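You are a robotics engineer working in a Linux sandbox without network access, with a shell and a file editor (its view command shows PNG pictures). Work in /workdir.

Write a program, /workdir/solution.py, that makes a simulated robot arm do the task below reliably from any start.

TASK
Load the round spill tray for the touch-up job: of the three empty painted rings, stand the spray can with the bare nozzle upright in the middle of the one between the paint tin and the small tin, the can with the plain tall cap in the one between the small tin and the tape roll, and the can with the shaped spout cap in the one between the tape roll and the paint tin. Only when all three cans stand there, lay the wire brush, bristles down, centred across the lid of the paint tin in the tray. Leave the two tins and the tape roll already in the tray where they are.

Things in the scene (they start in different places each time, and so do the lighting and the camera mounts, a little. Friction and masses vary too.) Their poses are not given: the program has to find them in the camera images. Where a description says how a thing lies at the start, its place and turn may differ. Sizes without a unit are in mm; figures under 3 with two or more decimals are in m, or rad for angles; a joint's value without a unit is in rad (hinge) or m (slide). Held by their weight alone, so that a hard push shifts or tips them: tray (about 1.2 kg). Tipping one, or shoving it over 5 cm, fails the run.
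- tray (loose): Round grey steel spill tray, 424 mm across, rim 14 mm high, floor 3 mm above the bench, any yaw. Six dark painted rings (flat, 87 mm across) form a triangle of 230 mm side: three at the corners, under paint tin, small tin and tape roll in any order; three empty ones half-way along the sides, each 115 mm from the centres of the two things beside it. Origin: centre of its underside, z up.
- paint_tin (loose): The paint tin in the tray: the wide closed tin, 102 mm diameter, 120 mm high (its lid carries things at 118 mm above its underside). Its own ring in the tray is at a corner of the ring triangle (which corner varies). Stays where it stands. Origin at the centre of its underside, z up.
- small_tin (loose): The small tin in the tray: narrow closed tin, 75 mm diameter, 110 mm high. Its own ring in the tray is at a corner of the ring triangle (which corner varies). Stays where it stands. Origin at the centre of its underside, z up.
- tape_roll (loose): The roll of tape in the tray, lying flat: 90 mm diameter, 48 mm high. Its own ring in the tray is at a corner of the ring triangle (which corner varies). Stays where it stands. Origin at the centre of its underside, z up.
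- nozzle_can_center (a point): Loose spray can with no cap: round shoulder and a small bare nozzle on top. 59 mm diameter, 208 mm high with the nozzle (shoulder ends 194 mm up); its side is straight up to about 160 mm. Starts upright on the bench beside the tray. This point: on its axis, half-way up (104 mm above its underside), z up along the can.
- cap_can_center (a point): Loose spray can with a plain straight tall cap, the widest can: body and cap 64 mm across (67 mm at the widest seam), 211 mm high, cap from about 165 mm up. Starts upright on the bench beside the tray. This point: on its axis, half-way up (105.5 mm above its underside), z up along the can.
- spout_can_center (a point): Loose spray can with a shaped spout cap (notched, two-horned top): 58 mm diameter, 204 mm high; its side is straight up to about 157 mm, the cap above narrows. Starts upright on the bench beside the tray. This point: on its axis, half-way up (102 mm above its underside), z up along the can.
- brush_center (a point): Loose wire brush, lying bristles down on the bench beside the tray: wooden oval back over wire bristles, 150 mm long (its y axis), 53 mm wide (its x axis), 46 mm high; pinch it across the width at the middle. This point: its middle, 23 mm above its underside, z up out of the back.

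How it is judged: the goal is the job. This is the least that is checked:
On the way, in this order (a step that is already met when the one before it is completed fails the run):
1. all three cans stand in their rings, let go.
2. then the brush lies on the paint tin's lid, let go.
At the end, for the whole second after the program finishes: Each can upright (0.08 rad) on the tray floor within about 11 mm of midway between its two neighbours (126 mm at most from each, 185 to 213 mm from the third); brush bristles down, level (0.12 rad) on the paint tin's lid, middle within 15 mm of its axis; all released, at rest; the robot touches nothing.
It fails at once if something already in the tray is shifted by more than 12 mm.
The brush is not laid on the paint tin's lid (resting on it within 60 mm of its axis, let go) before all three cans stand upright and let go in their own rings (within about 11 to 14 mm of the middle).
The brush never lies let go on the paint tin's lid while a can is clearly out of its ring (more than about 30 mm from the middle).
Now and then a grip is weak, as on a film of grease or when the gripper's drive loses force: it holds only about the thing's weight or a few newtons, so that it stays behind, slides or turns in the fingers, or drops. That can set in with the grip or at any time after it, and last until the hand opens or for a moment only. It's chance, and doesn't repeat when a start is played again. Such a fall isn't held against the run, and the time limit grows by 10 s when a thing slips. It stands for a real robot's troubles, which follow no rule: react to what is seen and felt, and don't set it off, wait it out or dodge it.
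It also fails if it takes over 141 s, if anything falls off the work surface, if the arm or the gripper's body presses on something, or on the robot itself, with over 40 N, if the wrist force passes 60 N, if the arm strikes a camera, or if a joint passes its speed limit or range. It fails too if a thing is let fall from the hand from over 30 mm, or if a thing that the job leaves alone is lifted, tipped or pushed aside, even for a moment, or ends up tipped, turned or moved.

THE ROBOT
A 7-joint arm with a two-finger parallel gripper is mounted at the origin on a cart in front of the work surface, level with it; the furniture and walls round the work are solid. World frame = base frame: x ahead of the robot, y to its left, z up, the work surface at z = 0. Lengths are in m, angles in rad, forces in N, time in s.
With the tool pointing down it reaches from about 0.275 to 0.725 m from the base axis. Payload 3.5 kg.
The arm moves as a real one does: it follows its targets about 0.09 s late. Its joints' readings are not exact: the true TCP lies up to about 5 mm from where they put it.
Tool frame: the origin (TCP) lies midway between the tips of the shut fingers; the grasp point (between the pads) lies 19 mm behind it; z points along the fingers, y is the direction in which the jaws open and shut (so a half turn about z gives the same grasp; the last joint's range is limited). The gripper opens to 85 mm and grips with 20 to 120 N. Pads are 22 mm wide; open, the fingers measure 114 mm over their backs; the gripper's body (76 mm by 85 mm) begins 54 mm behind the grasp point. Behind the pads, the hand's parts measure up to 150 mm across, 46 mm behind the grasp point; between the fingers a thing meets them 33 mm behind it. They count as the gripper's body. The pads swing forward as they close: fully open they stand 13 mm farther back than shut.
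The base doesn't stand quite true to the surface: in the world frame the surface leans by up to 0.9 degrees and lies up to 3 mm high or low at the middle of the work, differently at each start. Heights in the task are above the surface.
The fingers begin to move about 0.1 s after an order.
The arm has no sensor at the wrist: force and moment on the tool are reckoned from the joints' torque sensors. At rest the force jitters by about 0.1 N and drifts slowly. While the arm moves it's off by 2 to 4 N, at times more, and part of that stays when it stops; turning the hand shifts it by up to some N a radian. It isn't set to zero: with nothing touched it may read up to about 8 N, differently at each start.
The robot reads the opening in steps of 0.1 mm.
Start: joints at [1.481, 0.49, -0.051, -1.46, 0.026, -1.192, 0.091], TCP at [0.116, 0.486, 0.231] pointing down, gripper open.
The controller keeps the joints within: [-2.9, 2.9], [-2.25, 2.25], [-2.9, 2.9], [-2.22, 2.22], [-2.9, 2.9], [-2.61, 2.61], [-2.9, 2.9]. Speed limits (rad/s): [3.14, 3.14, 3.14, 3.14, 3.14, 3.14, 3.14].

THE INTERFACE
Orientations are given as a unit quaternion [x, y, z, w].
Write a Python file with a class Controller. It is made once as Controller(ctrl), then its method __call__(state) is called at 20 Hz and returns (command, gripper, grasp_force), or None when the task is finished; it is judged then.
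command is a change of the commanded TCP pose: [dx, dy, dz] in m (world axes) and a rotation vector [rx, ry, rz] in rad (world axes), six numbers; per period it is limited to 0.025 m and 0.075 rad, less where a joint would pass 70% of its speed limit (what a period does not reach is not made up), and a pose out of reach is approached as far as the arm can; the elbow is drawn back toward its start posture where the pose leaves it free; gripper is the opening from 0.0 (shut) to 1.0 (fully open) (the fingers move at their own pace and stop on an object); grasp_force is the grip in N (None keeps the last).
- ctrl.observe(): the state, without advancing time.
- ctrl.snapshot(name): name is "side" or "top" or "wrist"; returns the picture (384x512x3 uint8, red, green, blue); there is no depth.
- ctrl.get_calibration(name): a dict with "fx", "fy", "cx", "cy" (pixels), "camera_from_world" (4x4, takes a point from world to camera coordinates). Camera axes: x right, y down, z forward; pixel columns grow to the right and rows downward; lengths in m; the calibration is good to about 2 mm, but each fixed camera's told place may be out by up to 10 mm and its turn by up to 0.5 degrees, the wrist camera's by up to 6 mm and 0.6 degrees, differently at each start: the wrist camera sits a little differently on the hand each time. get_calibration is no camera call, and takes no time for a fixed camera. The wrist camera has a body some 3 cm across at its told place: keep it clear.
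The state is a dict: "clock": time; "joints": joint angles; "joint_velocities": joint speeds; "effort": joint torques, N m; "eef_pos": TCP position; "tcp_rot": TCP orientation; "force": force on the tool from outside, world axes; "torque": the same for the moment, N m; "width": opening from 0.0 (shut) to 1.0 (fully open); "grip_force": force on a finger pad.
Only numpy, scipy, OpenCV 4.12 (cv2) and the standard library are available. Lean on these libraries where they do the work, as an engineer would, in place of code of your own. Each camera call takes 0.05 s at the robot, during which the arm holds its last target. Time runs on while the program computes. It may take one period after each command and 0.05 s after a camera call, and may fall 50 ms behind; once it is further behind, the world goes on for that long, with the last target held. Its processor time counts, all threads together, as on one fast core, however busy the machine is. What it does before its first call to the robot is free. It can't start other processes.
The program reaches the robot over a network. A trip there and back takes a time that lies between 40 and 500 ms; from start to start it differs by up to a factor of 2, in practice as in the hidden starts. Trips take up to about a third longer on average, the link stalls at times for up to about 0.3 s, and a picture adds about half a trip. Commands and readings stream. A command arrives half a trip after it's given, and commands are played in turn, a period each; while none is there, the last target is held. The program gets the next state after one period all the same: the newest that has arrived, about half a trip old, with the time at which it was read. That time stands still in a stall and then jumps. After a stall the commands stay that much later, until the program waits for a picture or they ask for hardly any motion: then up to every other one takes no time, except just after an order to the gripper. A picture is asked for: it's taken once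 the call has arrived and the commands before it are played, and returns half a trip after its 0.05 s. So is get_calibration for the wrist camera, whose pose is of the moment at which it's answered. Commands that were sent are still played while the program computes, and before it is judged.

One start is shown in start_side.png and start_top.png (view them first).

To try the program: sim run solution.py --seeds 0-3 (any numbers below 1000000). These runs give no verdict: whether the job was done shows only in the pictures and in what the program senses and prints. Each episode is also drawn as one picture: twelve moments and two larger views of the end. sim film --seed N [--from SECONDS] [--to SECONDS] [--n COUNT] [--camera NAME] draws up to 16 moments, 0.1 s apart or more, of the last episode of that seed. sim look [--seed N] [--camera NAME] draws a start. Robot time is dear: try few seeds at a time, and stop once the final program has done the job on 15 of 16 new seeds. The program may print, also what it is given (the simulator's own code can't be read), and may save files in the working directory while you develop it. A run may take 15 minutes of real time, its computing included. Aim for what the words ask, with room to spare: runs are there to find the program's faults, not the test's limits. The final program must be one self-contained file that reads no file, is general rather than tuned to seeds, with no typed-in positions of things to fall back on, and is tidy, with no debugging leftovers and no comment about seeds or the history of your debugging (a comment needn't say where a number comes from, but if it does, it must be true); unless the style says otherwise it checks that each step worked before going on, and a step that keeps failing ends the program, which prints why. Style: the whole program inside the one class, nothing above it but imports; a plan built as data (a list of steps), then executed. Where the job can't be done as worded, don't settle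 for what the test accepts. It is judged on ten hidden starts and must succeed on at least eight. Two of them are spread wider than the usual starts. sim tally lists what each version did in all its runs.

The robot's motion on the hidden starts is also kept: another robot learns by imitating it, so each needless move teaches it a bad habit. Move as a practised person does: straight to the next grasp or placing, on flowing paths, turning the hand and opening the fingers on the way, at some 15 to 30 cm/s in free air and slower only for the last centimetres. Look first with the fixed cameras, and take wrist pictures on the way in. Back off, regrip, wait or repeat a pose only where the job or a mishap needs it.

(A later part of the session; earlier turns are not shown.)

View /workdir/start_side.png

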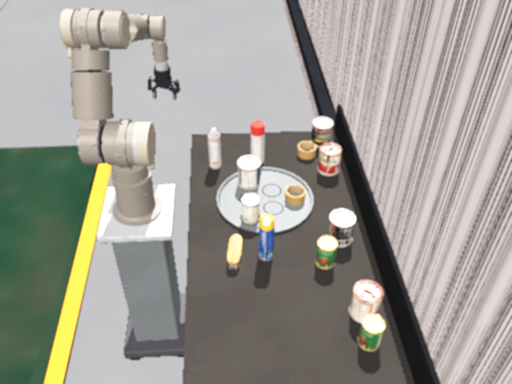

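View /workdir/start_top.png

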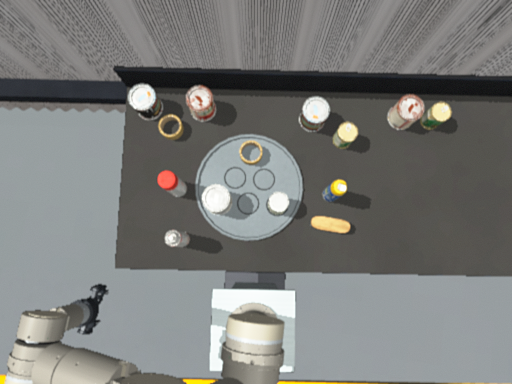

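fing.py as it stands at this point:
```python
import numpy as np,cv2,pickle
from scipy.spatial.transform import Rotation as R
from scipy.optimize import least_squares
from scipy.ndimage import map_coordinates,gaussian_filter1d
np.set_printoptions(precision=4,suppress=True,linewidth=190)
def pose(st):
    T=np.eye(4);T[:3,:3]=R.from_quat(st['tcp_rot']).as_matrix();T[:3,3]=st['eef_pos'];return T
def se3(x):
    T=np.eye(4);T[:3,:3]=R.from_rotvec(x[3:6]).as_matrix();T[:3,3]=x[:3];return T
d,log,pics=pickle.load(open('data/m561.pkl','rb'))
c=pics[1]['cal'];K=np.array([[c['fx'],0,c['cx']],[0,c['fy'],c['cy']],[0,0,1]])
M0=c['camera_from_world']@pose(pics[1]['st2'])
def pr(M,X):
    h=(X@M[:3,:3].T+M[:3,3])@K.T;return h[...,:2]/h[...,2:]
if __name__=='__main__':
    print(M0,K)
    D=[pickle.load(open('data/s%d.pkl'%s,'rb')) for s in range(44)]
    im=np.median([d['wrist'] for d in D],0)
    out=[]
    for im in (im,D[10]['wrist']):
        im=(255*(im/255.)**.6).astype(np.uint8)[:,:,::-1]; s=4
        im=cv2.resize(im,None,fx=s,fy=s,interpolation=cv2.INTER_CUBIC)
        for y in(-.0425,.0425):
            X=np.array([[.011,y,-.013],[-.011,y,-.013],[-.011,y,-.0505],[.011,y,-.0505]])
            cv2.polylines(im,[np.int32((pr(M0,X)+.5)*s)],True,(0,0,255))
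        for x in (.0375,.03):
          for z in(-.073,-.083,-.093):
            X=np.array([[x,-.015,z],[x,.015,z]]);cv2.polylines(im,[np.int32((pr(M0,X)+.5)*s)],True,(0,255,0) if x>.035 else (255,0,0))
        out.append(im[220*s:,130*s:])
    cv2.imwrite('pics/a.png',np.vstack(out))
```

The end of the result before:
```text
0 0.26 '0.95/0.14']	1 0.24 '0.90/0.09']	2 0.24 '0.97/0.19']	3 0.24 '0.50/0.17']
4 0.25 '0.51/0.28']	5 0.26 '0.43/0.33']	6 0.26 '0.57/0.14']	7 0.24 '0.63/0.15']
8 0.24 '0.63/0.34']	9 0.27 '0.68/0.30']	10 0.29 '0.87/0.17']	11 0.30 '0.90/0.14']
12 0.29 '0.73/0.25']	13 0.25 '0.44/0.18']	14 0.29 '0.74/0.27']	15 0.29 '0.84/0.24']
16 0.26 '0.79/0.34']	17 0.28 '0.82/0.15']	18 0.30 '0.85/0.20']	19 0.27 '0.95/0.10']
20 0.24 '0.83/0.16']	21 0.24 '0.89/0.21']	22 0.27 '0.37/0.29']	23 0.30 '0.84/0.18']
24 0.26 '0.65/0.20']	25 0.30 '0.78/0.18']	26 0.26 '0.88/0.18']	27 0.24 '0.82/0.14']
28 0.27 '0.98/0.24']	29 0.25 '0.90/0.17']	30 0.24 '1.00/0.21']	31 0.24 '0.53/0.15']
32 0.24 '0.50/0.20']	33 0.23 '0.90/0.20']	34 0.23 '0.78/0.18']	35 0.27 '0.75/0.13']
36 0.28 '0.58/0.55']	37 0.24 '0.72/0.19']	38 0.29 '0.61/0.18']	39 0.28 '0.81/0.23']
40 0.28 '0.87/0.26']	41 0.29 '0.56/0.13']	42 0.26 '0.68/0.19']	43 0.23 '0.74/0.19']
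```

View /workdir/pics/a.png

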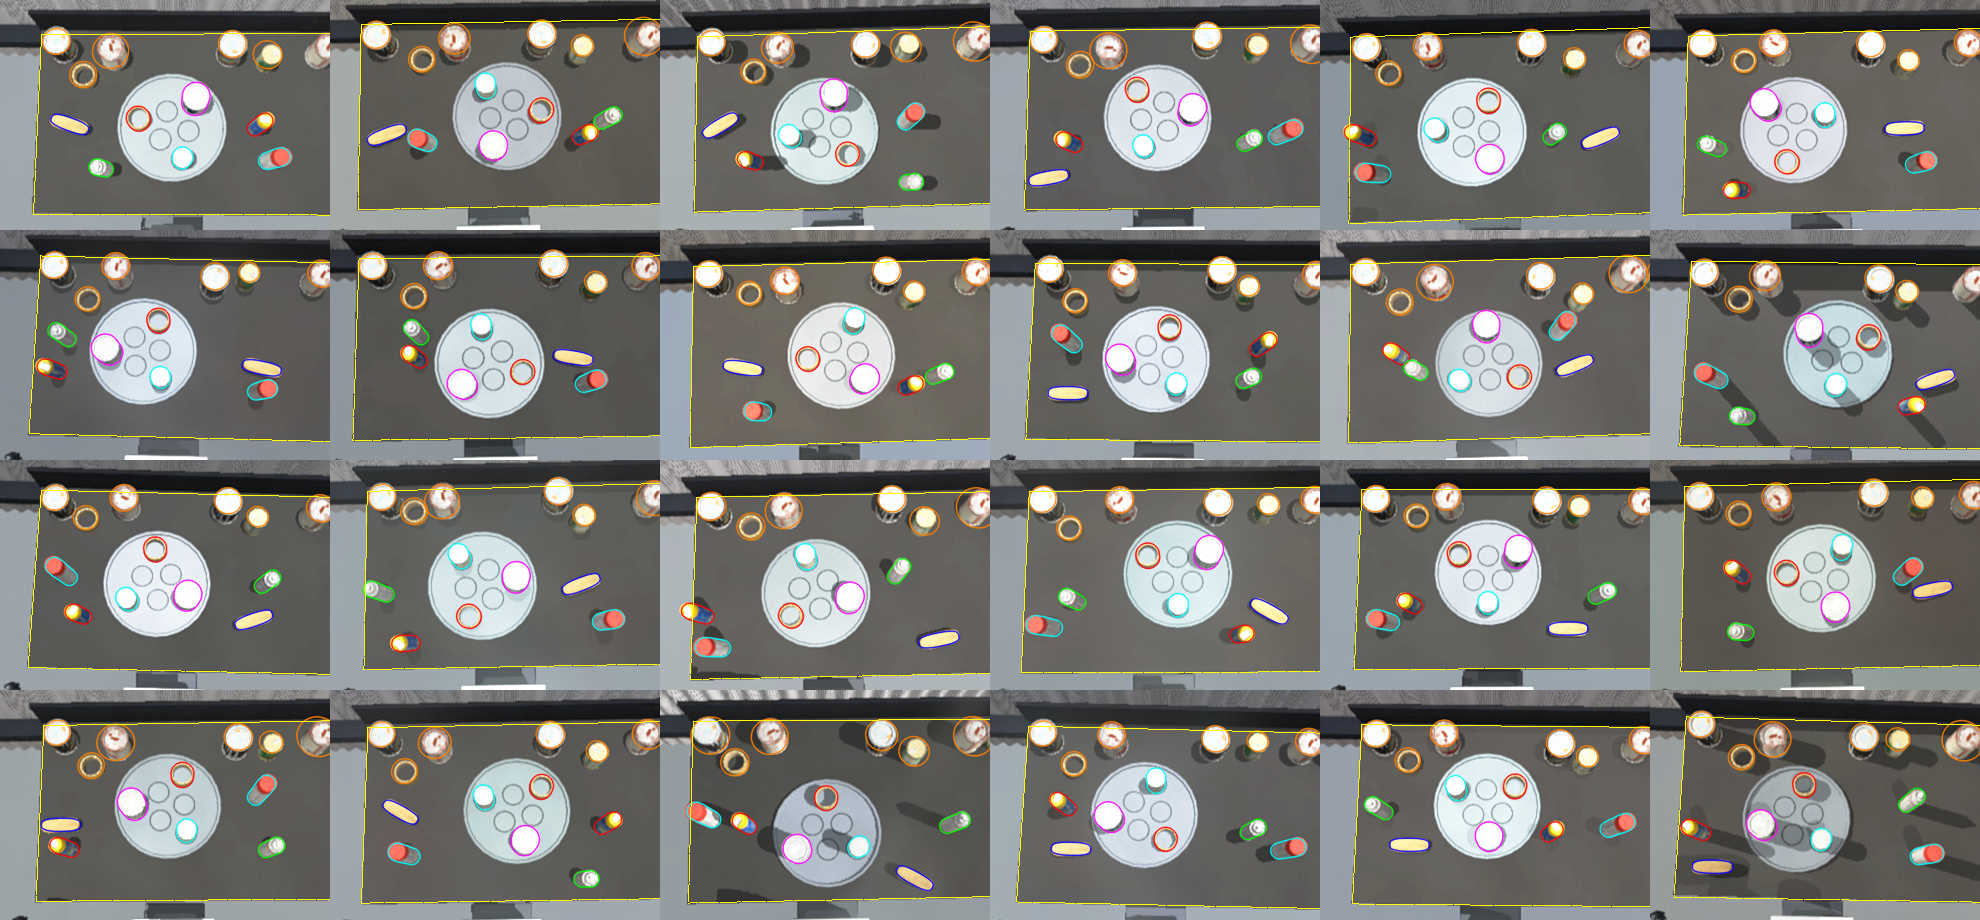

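```bash
cd /workdir; mkdir -p logs; cat > devtail.py <<'E'

import pickle as _pk, zlib as _z
_Base = Controller
class _Tap:
    def __init__(s, c, o): s.c, s.o = c, o
    def snapshot(s, n):
        im = s.c.snapshot(n); o = s.o
        o.pics.append(dict(cam=n, im=im, st=s.c.observe(), poses={k: v.copy() for k, v in o.poses.items()}, cams=dict(o.cameras), held=dict(o.held) if o.held else None, step=o.step_, k=len(o.log)))
        return im
    def __getattr__(s, a): return getattr(s.c, a)
class Controller(_Base):
    def __init__(s, c):
        s.pics, s.log, s.fitlog, s.step_ = [], [], [], None
        _Base.__init__(s, _Tap(c, s))
    def _pick(s, n):
        s.step_ = ('pick', n); yield from _Base._pick(s, n)
    def _place(s, n):
        s.step_ = ('place', n); yield from _Base._place(s, n)
    def _fit(s, image, camera, edges, *a, **k):
        m, f = _Base._fit(s, image, camera, edges, *a, **k)
        s.fitlog.append((len(s.pics) - 1, s._project(camera @ m, edges.mean(1)), f, m)); return m, f
    def __call__(s, st):
        try:
            r = _Base.__call__(s, st)
        except Exception:
            import traceback; print(traceback.format_exc()[-900:]); r = None
        s.log.append((st, getattr(s, 'hand', None), s.opening, s.step_))
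        if r is None:
            s.step_ = ('end', '')
            for n in ('top', 'side'): s.ctrl.snapshot(n)
            tag = '%05d' % (_z.crc32(s.pics[0]['im'].tobytes()) % 100000)
            _pk.dump(dict(pics=s.pics, log=s.log, fits=s.fitlog, bench=(s.bench_level, s.edge_distance, s.clutter)), open('/workdir/logs/t%s.pkl' % tag, 'wb')); print('LOG', tag)
        return r
E
cat > go.sh <<'E'
#!/bin/bash
# go.sh seeds [extra tail]
cat solution.py devtail.py $2 > dev.py
sim run dev.py --seeds $1 > logs/last.txt
python3 - <<'P'
import re,os
s=None
for l in open('logs/last.txt'):
    m=re.match(r'seed (\d+):',l)
    if m: s=m[1]
    m=re.search(r'LOG (\d+)',l)
    if m: os.rename(f'logs/t{m[1]}.pkl',f'logs/r{s}.pkl')
    elif 'printed:' not in l and 'drawn' not in l: print(re.sub(r'\(forces smoothed.*?\)','',l.rstrip()))
P
E
chmod +x go.sh; cat > show.py <<'E'
import pickle,sys,cv2,numpy as np
np.set_printoptions(precision=1,suppress=True,linewidth=200)
L=pickle.load(open(f'logs/r{sys.argv[1]}.pkl','rb'));ims=[]
for i,p in enumerate(L['pics']):
    if i<3: continue
    im=cv2.resize(p['im'][:,:,::-1],None,fx=1,fy=1);txt=''
    fs=[f for f in L['fits'] if f[0]==i]
    for _,uv,f,m in fs[-3:]:
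        txt+=' %d/%d'%(f.sum(),len(f))
        for q,ok in zip(uv,f): cv2.circle(im,tuple(np.int32(q.round())),0,(0,255,0) if ok else (255,0,255),-1)
    print(i,p['cam'],p['step'],round(p['st']['clock'],2),[(int(f.sum()),m[:3,3]*1000) for _,uv,f,m in fs])
    if len(sys.argv)>2 and p['cam']!='wrist' and sys.argv[2]=='w': continue
    cv2.putText(im,f"{i} {p['step']} {txt}",(3,14),0,.5,(0,255,255));ims.append(im)
ims+=[ims[0]*0]*(-len(ims)%4)
cv2.imwrite('pics/a.png',np.vstack([np.hstack(ims[i:i+4]) for i in range(0,len(ims),4)][:5]))
E
cat > tr.py <<'E'
import pickle,sys,numpy as np
np.set_printoptions(precision=1,suppress=True,linewidth=200)
L=pickle.load(open(f'logs/r{sys.argv[1]}.pkl','rb'));a,b=map(float,sys.argv[2:4]);k=int(sys.argv[4]) if len(sys.argv)>4 else 1
for st,h,o,step in L['log'][::k]:
    if a<=st['clock']<=b: print('%.2f'%st['clock'],step[0][:5],step[1][:3],(h[:3]*1000),(st['eef_pos']-h[:3])*1000,'w%.1f'%(st['width']*85),o,'g%.1f'%st['grip_force'],st['force'])
E
./go.sh 0-1; python3 show.py 0; python3 tr.py 0 2 9
```

View /workdir/pics/a.png

```text
seed 0: ran (39.02 s, 0.34 s of it while the program computed)
  peaks : {'wrist_N': 37.84, 'joint_speed': 0.22}
    Done.
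seed 1: ran (29.29 s, 0.29 s of it while the program computed)
  peaks : {'wrist_N': 27.09, 'joint_speed': 0.29}
    27.7 s, pick brush: the wrist camera does not find it
2 run
3 wrist ('pick', 'nozzle') 3.0 [(66, array([-8.1, -8.4,  1. ])), (81, array([4.1, 4.9, 1.3])), (72, array([-2. , -4.7,  0.5]))]
4 wrist ('place', 'nozzle') 7.28 [(154, array([-0.7,  0.8, -0.4]))]
5 wrist ('pick', 'spout') 10.97 [(49, array([-0.6, -0.7,  1. ]))]
6 wrist ('place', 'spout') 15.78 [(84, array([-0.2, -2.9, -0.3]))]
7 wrist ('pick', 'cap') 19.99 [(70, array([ 4. , -2.1, -1.3]))]
8 wrist ('place', 'cap') 24.95 [(103, array([-1.1, -0.4,  0.8]))]
9 wrist ('pick', 'brush') 29.07 [(37, array([-1.9, -1.6,  0.5]))]
10 wrist ('place', 'brush') 34.81 [(63, array([ 1. ,  1.3, -0.8]))]
11 wrist ('place', 'brush') 37.27 []
12 top ('end', '') 37.47 []
13 side ('end', '') 37.66 []
2.03 pick noz [295.7 341.9 234.7] [-49.8  42.7   3.3] w85.0 1.0 g0.0 [ 2.6  3.9 -5.4]
2.09 pick noz [306.4 333.7 235.3] [-48.   41.4   3.4] w85.0 1.0 g0.0 [ 2.3  3.8 -5.9]
2.14 pick noz [317.  325.4 235.9] [-48.3  41.    3.5] w85.0 1.0 g0.0 [ 3.   3.8 -6.2]
2.19 pick noz [327.7 317.1 236.4] [-48.6  40.5   3.7] w85.0 1.0 g0.0 [ 3.2  2.4 -4.2]
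2.24 pick noz [338.3 308.8 237. ] [-48.7  40.4   3.8] w85.0 1.0 g0.0 [ 2.8  2.8 -4.8]
2.29 pick noz [349.  300.5 237.5] [-48.8  40.6   3.8] w85.0 1.0 g0.0 [ 2.7  3.6 -4.8]
2.34 pick noz [359.5 292.4 238.1] [-48.7  40.5   3.8] w85.0 1.0 g0.0 [ 4.   2.6 -6.4]
2.39 pick noz [369.5 284.6 238.6] [-48.2  40.1   3.8] w85.0 1.0 g0.0 [ 2.9  2.5 -5.6]
2.44 pick noz [378.4 277.7 239.1] [-46.5  38.7   3.9] w85.0 1.0 g0.0 [ 3.8  2.7 -5.1]
2.49 pick noz [385.6 272.1 239.5] [-43.1  35.9   4. ] w85.0 1.0 g0.0 [ 3.7  1.3 -6.6]
2.54 pick noz [390.8 268.1 239.7] [-37.7  31.7   4.2] w85.0 1.0 g0.0 [ 3.2  2.3 -4.8]
2.59 pick noz [393.9 265.6 239.9] [-30.3  25.7   4.6] w85.0 1.0 g0.0 [ 4.   2.9 -5.4]
2.64 pick noz [395.4 264.5 240. ] [-21.7  18.4   5.2] w85.0 1.0 g0.0 [ 5.6  1.2 -4.6]
2.69 pick noz [395.9 264.1 240. ] [-13.5  11.7   5.6] w85.0 1.0 g0.0 [ 4.   0.4 -5.1]
2.74 pick noz [396. 264. 240.] [-7.1  6.7  5.7] w85.0 1.0 g0.0 [ 4.2  1.3 -5.5]
2.79 pick noz [396.9 266.8 245.3] [-3.3  0.3  0.5] w85.0 1.0 g0.0 [ 4.6  1.6 -4.9]
3.05 pick noz [396.7 266.6 244.8] [0.  0.6 0.6] w85.0 1.0 g0.0 [ 5.6  1.1 -5.3]
3.10 pick noz [396.3 266.1 243.7] [0.8 0.8 2. ] w85.0 1.0 g0.0 [ 5.9  0.8 -5.2]
3.15 pick noz [395.6 265.2 241.6] [1.8 1.8 4.3] w85.0 1.0 g0.0 [ 5.7  0.4 -5.8]
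3.20 pick noz [394.5 263.9 238.4] [2.9 3.4 7.5] w85.0 1.0 g0.0 [ 5.5  0.3 -5.4]
3.25 pick noz [393.1 262.3 234.3] [ 4.2  5.4 11.5] w85.0 1.0 g0.0 [ 5.9  0.1 -4.8]
3.30 pick noz [391.7 260.6 229.4] [ 5.6  7.6 16. ] w85.0 1.0 g0.0 [ 5.5  0.7 -4.6]
3.35 pick noz [390.5 259.  224. ] [ 6.6  9.1 20.2] w85.0 1.0 g0.0 [ 5.5  0.7 -3.4]
3.40 pick noz [389.5 257.9 218.4] [ 6.9  9.2 23.4] w85.0 1.0 g0.0 [ 4.9  1.5 -2.9]
3.45 pick noz [389.  257.2 212.6] [ 6.2  8.  25.6] w85.0 1.0 g0.0 [ 4.6  1.7 -2.5]
3.49 pick noz [388.7 256.8 206.7] [ 5.3  6.6 27.9] w85.0 1.0 g0.0 [ 4.   2.6 -2.6]
3.55 pick noz [388.5 256.7 200.8] [ 3.7  4.4 27.9] w85.0 1.0 g0.0 [ 4.4  2.5 -4. ]
3.60 pick noz [388.5 256.7 194.8] [ 2.5  2.7 29.1] w85.0 1.0 g0.0 [ 4.6  1.  -4.5]
3.65 pick noz [388.5 256.7 188.8] [ 1.9  1.6 30.2] w85.0 1.0 g0.0 [ 5.   1.2 -3.9]
3.70 pick noz [388.5 256.7 182.8] [ 1.5  0.6 30.6] w85.0 1.0 g0.0 [ 4.9  1.3 -3.7]
3.74 pick noz [388.5 256.7 176.8] [ 1.4  0.2 31.8] w85.0 1.0 g0.0 [ 4.5  1.4 -4. ]
3.80 pick noz [388.5 256.7 170.8] [ 1.2  0.2 30.7] w85.0 1.0 g0.0 [ 4.9  0.3 -3. ]
3.85 pick noz [388.5 256.7 165.1] [ 1.2  0.4 30.2] w85.0 1.0 g0.0 [ 4.5  0.1 -2.6]
3.90 pick noz [388.5 256.7 160. ] [ 1.2  0.4 29.3] w85.0 1.0 g0.0 [ 5.1  0.8 -3.4]
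3.95 pick noz [388.5 256.7 155.7] [ 1.2  0.4 27.5] w85.0 1.0 g0.0 [ 4.1  1.2 -3.2]
4.00 pick noz [388.5 256.7 152.6] [ 1.2  0.5 24.6] w85.0 1.0 g0.0 [ 4.2  2.1 -2.8]
4.05 pick noz [388.5 256.7 150.7] [ 1.2  0.4 20.6] w85.0 1.0 g0.0 [ 4.8  2.2 -3.6]
4.10 pick noz [388.5 256.7 149.7] [ 1.1  0.5 15.9] w85.0 1.0 g0.0 [ 5.1  1.2 -3.6]
4.15 pick noz [388.5 256.7 149.4] [ 0.9  0.5 11. ] w85.0 1.0 g0.0 [ 5.5  1.9 -3.4]
4.20 pick noz [388.5 256.7 149.3] [0.6 0.4 6.7] w85.0 1.0 g0.0 [ 5.2  1.8 -3.8]
4.25 pick noz [388.5 256.7 149.3] [0.5 0.4 3.6] w85.0 1.0 g0.0 [ 6.5  0.9 -3.5]
4.30 pick noz [388.5 256.7 149.3] [0.5 0.4 1.8] w85.0 0.0 g0.0 [ 6.3  0.9 -4.6]
4.35 pick noz [388.5 256.7 149.3] [0.5 0.7 1. ] w85.0 0.0 g0.0 [ 5.3  0.5 -5. ]
4.40 pick noz [388.5 256.7 149.3] [0.6 1.  0.9] w85.0 0.0 g0.0 [ 5.   0.5 -4.6]
4.45 pick noz [388.5 256.7 149.3] [0.5 1.2 0.6] w85.0 0.0 g0.0 [ 5.5  0.5 -4.7]
4.49 pick noz [388.5 256.7 149.3] [0.4 1.2 0.3] w85.0 0.0 g0.0 [ 5.5  0.5 -4.4]
4.55 pick noz [388.5 256.7 149.3] [0.4 1.  0.1] w80.6 0.0 g0.0 [ 5.5  0.5 -4. ]
4.60 pick noz [388.5 256.7 149.3] [ 0.4  0.8 -0. ] w74.0 0.0 g0.0 [ 5.4  0.6 -4.2]
4.65 pick noz [388.5 256.7 149.3] [0.4 0.8 0.1] w67.2 0.0 g0.0 [ 5.2  0.5 -4.3]
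4.69 pick noz [388.5 256.7 149.3] [0.5 0.7 0.2] w61.2 0.0 g1.5 [ 5.3  0.2 -2.2]
4.75 pick noz [388.5 256.7 149.3] [1.1 0.8 0.8] w55.0 0.0 g31.4 [ 5.7  0.9 -2.9]
4.80 pick noz [388.5 256.7 149.3] [0.8 0.7 0.7] w54.9 0.0 g32.5 [ 4.7 -0.8  0.5]
4.85 place noz [388.5 256.7 149.5] [0.9 0.8 0.6] w54.9 0.0 g32.2 [ 5.3  0.1 -3.5]
4.90 place noz [388.5 256.7 150.2] [ 0.8  0.8 -0.1] w54.9 0.0 g32.2 [ 5.3  0.  -2.6]
4.94 place noz [388.5 256.7 151.9] [ 0.8  0.8 -1.9] w54.9 0.0 g32.3 [ 5.1 -0.  -1.7]
5.00 place noz [388.5 256.7 155.1] [ 0.8  0.8 -5.1] w54.9 0.0 g32.3 [ 5. -0. -2.]
5.05 place noz [388.6 256.5 159.9] [ 0.7  0.9 -9.8] w54.9 0.0 g32.2 [ 5.1 -0.1 -2.7]
5.10 place noz [388.9 255.9 165.7] [  0.4   1.6 -15.5] w54.9 0.0 g32.0 [ 5.1 -0.1 -6.2]
5.15 place noz [389.8 254.1 171.6] [ -0.8   3.5 -21.1] w54.9 0.0 g32.2 [ 5.   0.6 -8.9]
5.20 place noz [391.5 250.6 176.9] [ -3.6   6.2 -25. ] w54.9 0.0 g32.2 [ 4.9  0.6 -9.2]
5.25 place noz [394.1 245.1 180.7] [ -7.3  10.8 -25.7] w54.9 0.0 g32.3 [  4.3  -0.3 -10.3]
5.30 place noz [397.7 237.7 183.1] [-10.6  18.  -22.9] w54.9 0.0 g32.3 [  5.3   1.4 -10.9]
5.35 place noz [402.1 228.7 184.3] [-13.6  27.1 -17.4] w54.9 0.0 g32.3 [ 4.4  2.  -8.8]
5.40 place noz [406.8 218.8 184.8] [-16.6  36.4 -11.2] w54.9 0.0 g32.3 [ 4.5  2.2 -8.9]
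5.45 place noz [411.8 208.5 185. ] [-19.3  44.   -5.8] w54.9 0.0 g32.3 [ 3.7  2.9 -7.4]
5.50 place noz [416.8 198.2 185.1] [-20.9  48.4  -1.9] w54.9 0.0 g32.3 [ 3.9  3.7 -8. ]
5.55 place noz [421.8 187.8 185.2] [-21.5  49.6   0.3] w54.9 0.0 g32.3 [ 4.7  4.1 -6.3]
5.60 place noz [426.8 177.5 185.3] [-22.   49.5   0.9] w54.9 0.0 g32.3 [ 4.1  3.2 -6.8]
5.65 place noz [431.8 167.1 185.4] [-22.5  49.2   1.1] w54.9 0.0 g32.3 [ 3.9  1.7 -7.8]
5.69 place noz [436.9 156.8 185.4] [-23.3  50.8   1.7] w54.9 0.0 g32.3 [ 4.2  0.8 -7.8]
5.75 place noz [441.9 146.4 185.5] [-22.3  48.9   2. ] w54.9 0.0 g32.3 [ 5.3  2.3 -6.8]
5.80 place noz [446.9 136.1 185.6] [-22.3  48.8   2. ] w54.9 0.0 g32.3 [ 4.3  2.2 -8.1]
5.85 place noz [451.9 125.7 185.7] [-22.4  48.7   1.9] w54.9 0.0 g32.3 [ 5.4  2.2 -7.9]
5.89 place noz [456.9 115.3 185.7] [-23.3  50.4   1.8] w54.9 0.0 g32.3 [ 5.8  0.5 -7.7]
5.95 place noz [461.9 105.  185.8] [-22.5  48.7   1.8] w54.9 0.0 g32.3 [ 5.8  1.  -8. ]
6.00 place noz [466.9  94.6 185.9] [-22.6  48.6   1.8] w54.9 0.0 g32.3 [ 5.7  2.3 -8.2]
6.05 place noz [471.9  84.3 186. ] [-22.6  48.6   1.8] w54.9 0.0 g32.3 [ 4.6  1.3 -7.6]
6.10 place noz [476.9  73.9 186. ] [-22.7  48.6   1.8] w54.9 0.0 g32.3 [ 5.1  2.1 -8.2]
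6.15 place noz [481.9  63.6 186.1] [-22.7  48.6   1.7] w54.9 0.0 g32.3 [ 6.   1.5 -6.9]
6.20 place noz [486.9  53.2 186.2] [-22.8  48.6   1.7] w54.9 0.0 g32.3 [ 6.4  0.1 -7.5]
6.25 place noz [491.9  42.9 186.3] [-22.8  48.6   1.7] w54.9 0.0 g32.3 [ 4.9  0.8 -7.9]
6.30 place noz [496.9  32.5 186.3] [-22.9  48.6   1.6] w54.9 0.0 g32.3 [ 4.8  1.  -7.3]
6.34 place noz [501.9  22.2 186.4] [-23.8  50.3   1.6] w54.9 0.0 g32.3 [ 6.1  0.8 -7.7]
6.40 place noz [507.   11.8 186.5] [-23.   48.5   1.6] w54.9 0.0 g32.3 [ 5.3 -0.3 -7.4]
6.45 place noz [512.    1.5 186.5] [-23.1  48.2   1.6] w54.9 0.0 g32.3 [ 5.3  0.6 -7.4]
6.50 place noz [517.   -8.9 186.6] [-23.2  47.6   1.7] w54.9 0.0 g32.3 [ 4.5 -0.9 -7.3]
6.55 place noz [522.  -19.2 186.7] [-23.3  47.    1.9] w54.9 0.0 g32.3 [ 4.5 -0.7 -7.6]
6.60 place noz [526.9 -29.4 186.8] [-23.3  46.7   1.9] w54.9 0.0 g32.3 [ 5.5 -1.6 -7. ]
6.65 place noz [531.5 -38.9 186.8] [-23.   46.1   1.7] w54.9 0.0 g32.3 [ 6.  -0.7 -7.6]
6.70 place noz [535.5 -47.1 186.9] [-22.1  44.5   1.6] w54.9 0.0 g32.3 [ 6.5  0.  -7.9]
6.75 place noz [538.5 -53.5 186.9] [-20.3  41.    1.4] w54.9 0.0 g32.3 [ 4.7 -0.4 -7.4]
6.80 place noz [540.6 -57.8 187. ] [-17.5  35.    1.4] w54.9 0.0 g32.3 [ 4.1 -0.5 -8.1]
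6.85 place noz [541.8 -60.3 187. ] [-13.8  27.1   1.4] w54.9 0.0 g32.3 [ 6.2 -0.8 -8. ]
6.89 place noz [542.3 -61.3 187. ] [-10.9  20.3   1.3] w54.9 0.0 g32.3 [ 5.7 -1.9 -6.3]
6.95 place noz [542.5 -61.6 187. ] [-6.8 12.   1.3] w54.9 0.0 g32.3 [ 5.  -2.  -6.7]
7.00 place noz [542.5 -61.6 187. ] [-4.   5.7  1.2] w54.9 0.0 g32.3 [ 5.1 -2.  -8.4]
7.05 place noz [543.2 -60.3 186.9] [-2.6 -0.3  1.3] w54.9 0.0 g32.3 [ 5.5 -3.4 -7.8]
7.32 place noz [543.2 -60.4 186.3] [0.3 0.2 0.8] w54.9 0.0 g32.3 [ 6.2 -2.3 -7.8]
7.38 place noz [543.  -60.4 185. ] [ 0.4 -0.2  2.4] w54.9 0.0 g32.3 [ 6.1 -2.8 -7.8]
7.42 place noz [542.8 -60.5 182.8] [ 0.6 -0.2  4.7] w54.9 0.0 g32.3 [ 6.  -2.7 -8.3]
7.47 place noz [542.6 -60.7 179.6] [0.8 0.2 8. ] w54.9 0.0 g32.3 [ 6.8 -2.8 -8.2]
7.52 place noz [542.3 -60.8 175.8] [ 0.9  0.4 11.7] w54.9 0.0 g32.3 [ 6.9 -2.5 -7.7]
7.58 place noz [542.  -60.9 171.8] [ 0.9  0.5 15. ] w54.9 0.0 g32.3 [ 6.9 -2.2 -7.3]
7.62 place noz [541.9 -61.  168. ] [ 1.3  0.6 17.6] w54.9 0.0 g32.3 [ 7.4 -2.  -6.8]
7.67 place noz [541.8 -61.1 164.5] [ 1.4  0.5 18.5] w54.9 0.0 g32.3 [ 7.  -1.5 -6.7]
7.72 place noz [541.7 -61.1 161.6] [ 1.3  0.2 18.8] w54.9 0.0 g32.3 [ 7.  -1.5 -6.7]
7.78 place noz [541.7 -61.1 159.2] [ 0.9 -0.1 17.8] w54.9 0.0 g32.3 [ 7.3 -1.  -6. ]
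7.82 place noz [541.7 -61.1 157.1] [ 0.5 -0.3 16.4] w54.9 0.0 g32.3 [ 7.  -2.9 -5.9]
7.88 place noz [541.7 -61.1 155.5] [ 0.  -0.4 13. ] w54.9 0.0 g32.3 [ 7.  -2.3 -5.5]
7.92 place noz [541.7 -61.1 154.1] [-0.4 -0.4 10.4] w54.9 0.0 g32.3 [ 7.1 -2.6 -7.2]
7.97 place noz [541.7 -61.1 153. ] [-0.7 -0.3  8.5] w54.9 0.0 g32.3 [ 5.9 -3.  -6.5]
8.03 place noz [541.7 -61.1 152. ] [-0.5 -0.4  7.4] w54.9 0.0 g32.3 [ 6.1 -2.3 -5.9]
8.07 place noz [541.7 -61.1 151. ] [-0.2 -0.5  6.6] w54.9 0.0 g32.3 [ 6.9 -1.9 -6. ]
8.12 place noz [541.7 -61.1 150. ] [-0.  -0.5  6.1] w54.9 0.0 g32.3 [ 6.5 -1.8 -5.7]
8.18 place noz [541.7 -61.1 149.1] [-0.  -0.5  5.7] w54.9 0.0 g32.3 [ 6.4 -2.1 -5.9]
8.22 place noz [541.7 -61.1 148.2] [-0.  -0.5  5.5] w54.9 0.0 g32.3 [ 5.9 -2.4 -5.3]
8.28 place noz [541.7 -61.1 147.5] [ 0.  -0.5  5.3] w54.9 0.0 g32.3 [ 5.9 -2.5 -5.1]
8.32 place noz [541.7 -61.1 147. ] [ 0.1 -0.5  4.9] w54.9 0.0 g32.3 [ 5.6 -3.2 -4.5]
8.38 place noz [541.7 -61.1 146.6] [ 0.1 -0.5  4.2] w54.9 0.0 g32.3 [ 5.6 -3.2 -5.1]
8.43 place noz [541.7 -61.1 146.6] [ 0.6 -0.8  3.8] w54.9 1.0 g32.8 [ 6.2 -2.9  2.2]
8.47 place noz [541.7 -61.1 146.6] [ 1.  -1.   3.6] w54.9 1.0 g33.5 [ 4.8 -2.8 10.5]
8.52 place noz [541.7 -61.1 146.6] [ 1.5 -1.2  3.6] w54.9 1.0 g33.8 [ 4.6 -2.2 15.3]
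8.57 place noz [541.7 -61.1 146.6] [ 1.8 -1.5  3.5] w54.9 1.0 g34.3 [ 3.4 -1.3 21.8]
8.62 place noz [541.7 -61.1 146.6] [ 2.  -1.6  3.4] w54.9 1.0 g34.7 [ 2.7 -1.4 26.3]
8.68 place noz [541.7 -61.1 146.6] [ 1.5 -1.4  2.3] w58.4 1.0 g0.0 [ 6.5 -2.9 -1.7]
8.72 place noz [541.7 -61.1 146.6] [-0.3 -0.6 -0.5] w65.5 1.0 g0.0 [ 6.6 -2.5 -5. ]
8.78 place noz [541.7 -61.1 146.6] [-0.7 -0.4 -0.4] w72.4 1.0 g0.0 [ 6.7 -2.5 -4.2]
8.82 pick spo [541.7 -61.1 146.8] [-0.2 -0.6 -0.2] w79.1 1.0 g0.0 [ 6.9 -2.3 -3.8]
8.87 pick spo [541.7 -61.1 147.6] [-0.4 -0.6 -1.4] w84.1 1.0 g0.0 [ 6.4 -2.3 -4.3]
8.92 pick spo [541.7 -61.1 149.7] [-0.3 -0.7 -3.4] w85.0 1.0 g0.0 [ 6.5 -2.5 -4. ]
8.97 pick spo [541.7 -61.1 153.5] [-0.2 -0.6 -6.8] w85.0 1.0 g0.0 [ 6.3 -3.  -4.1]
```

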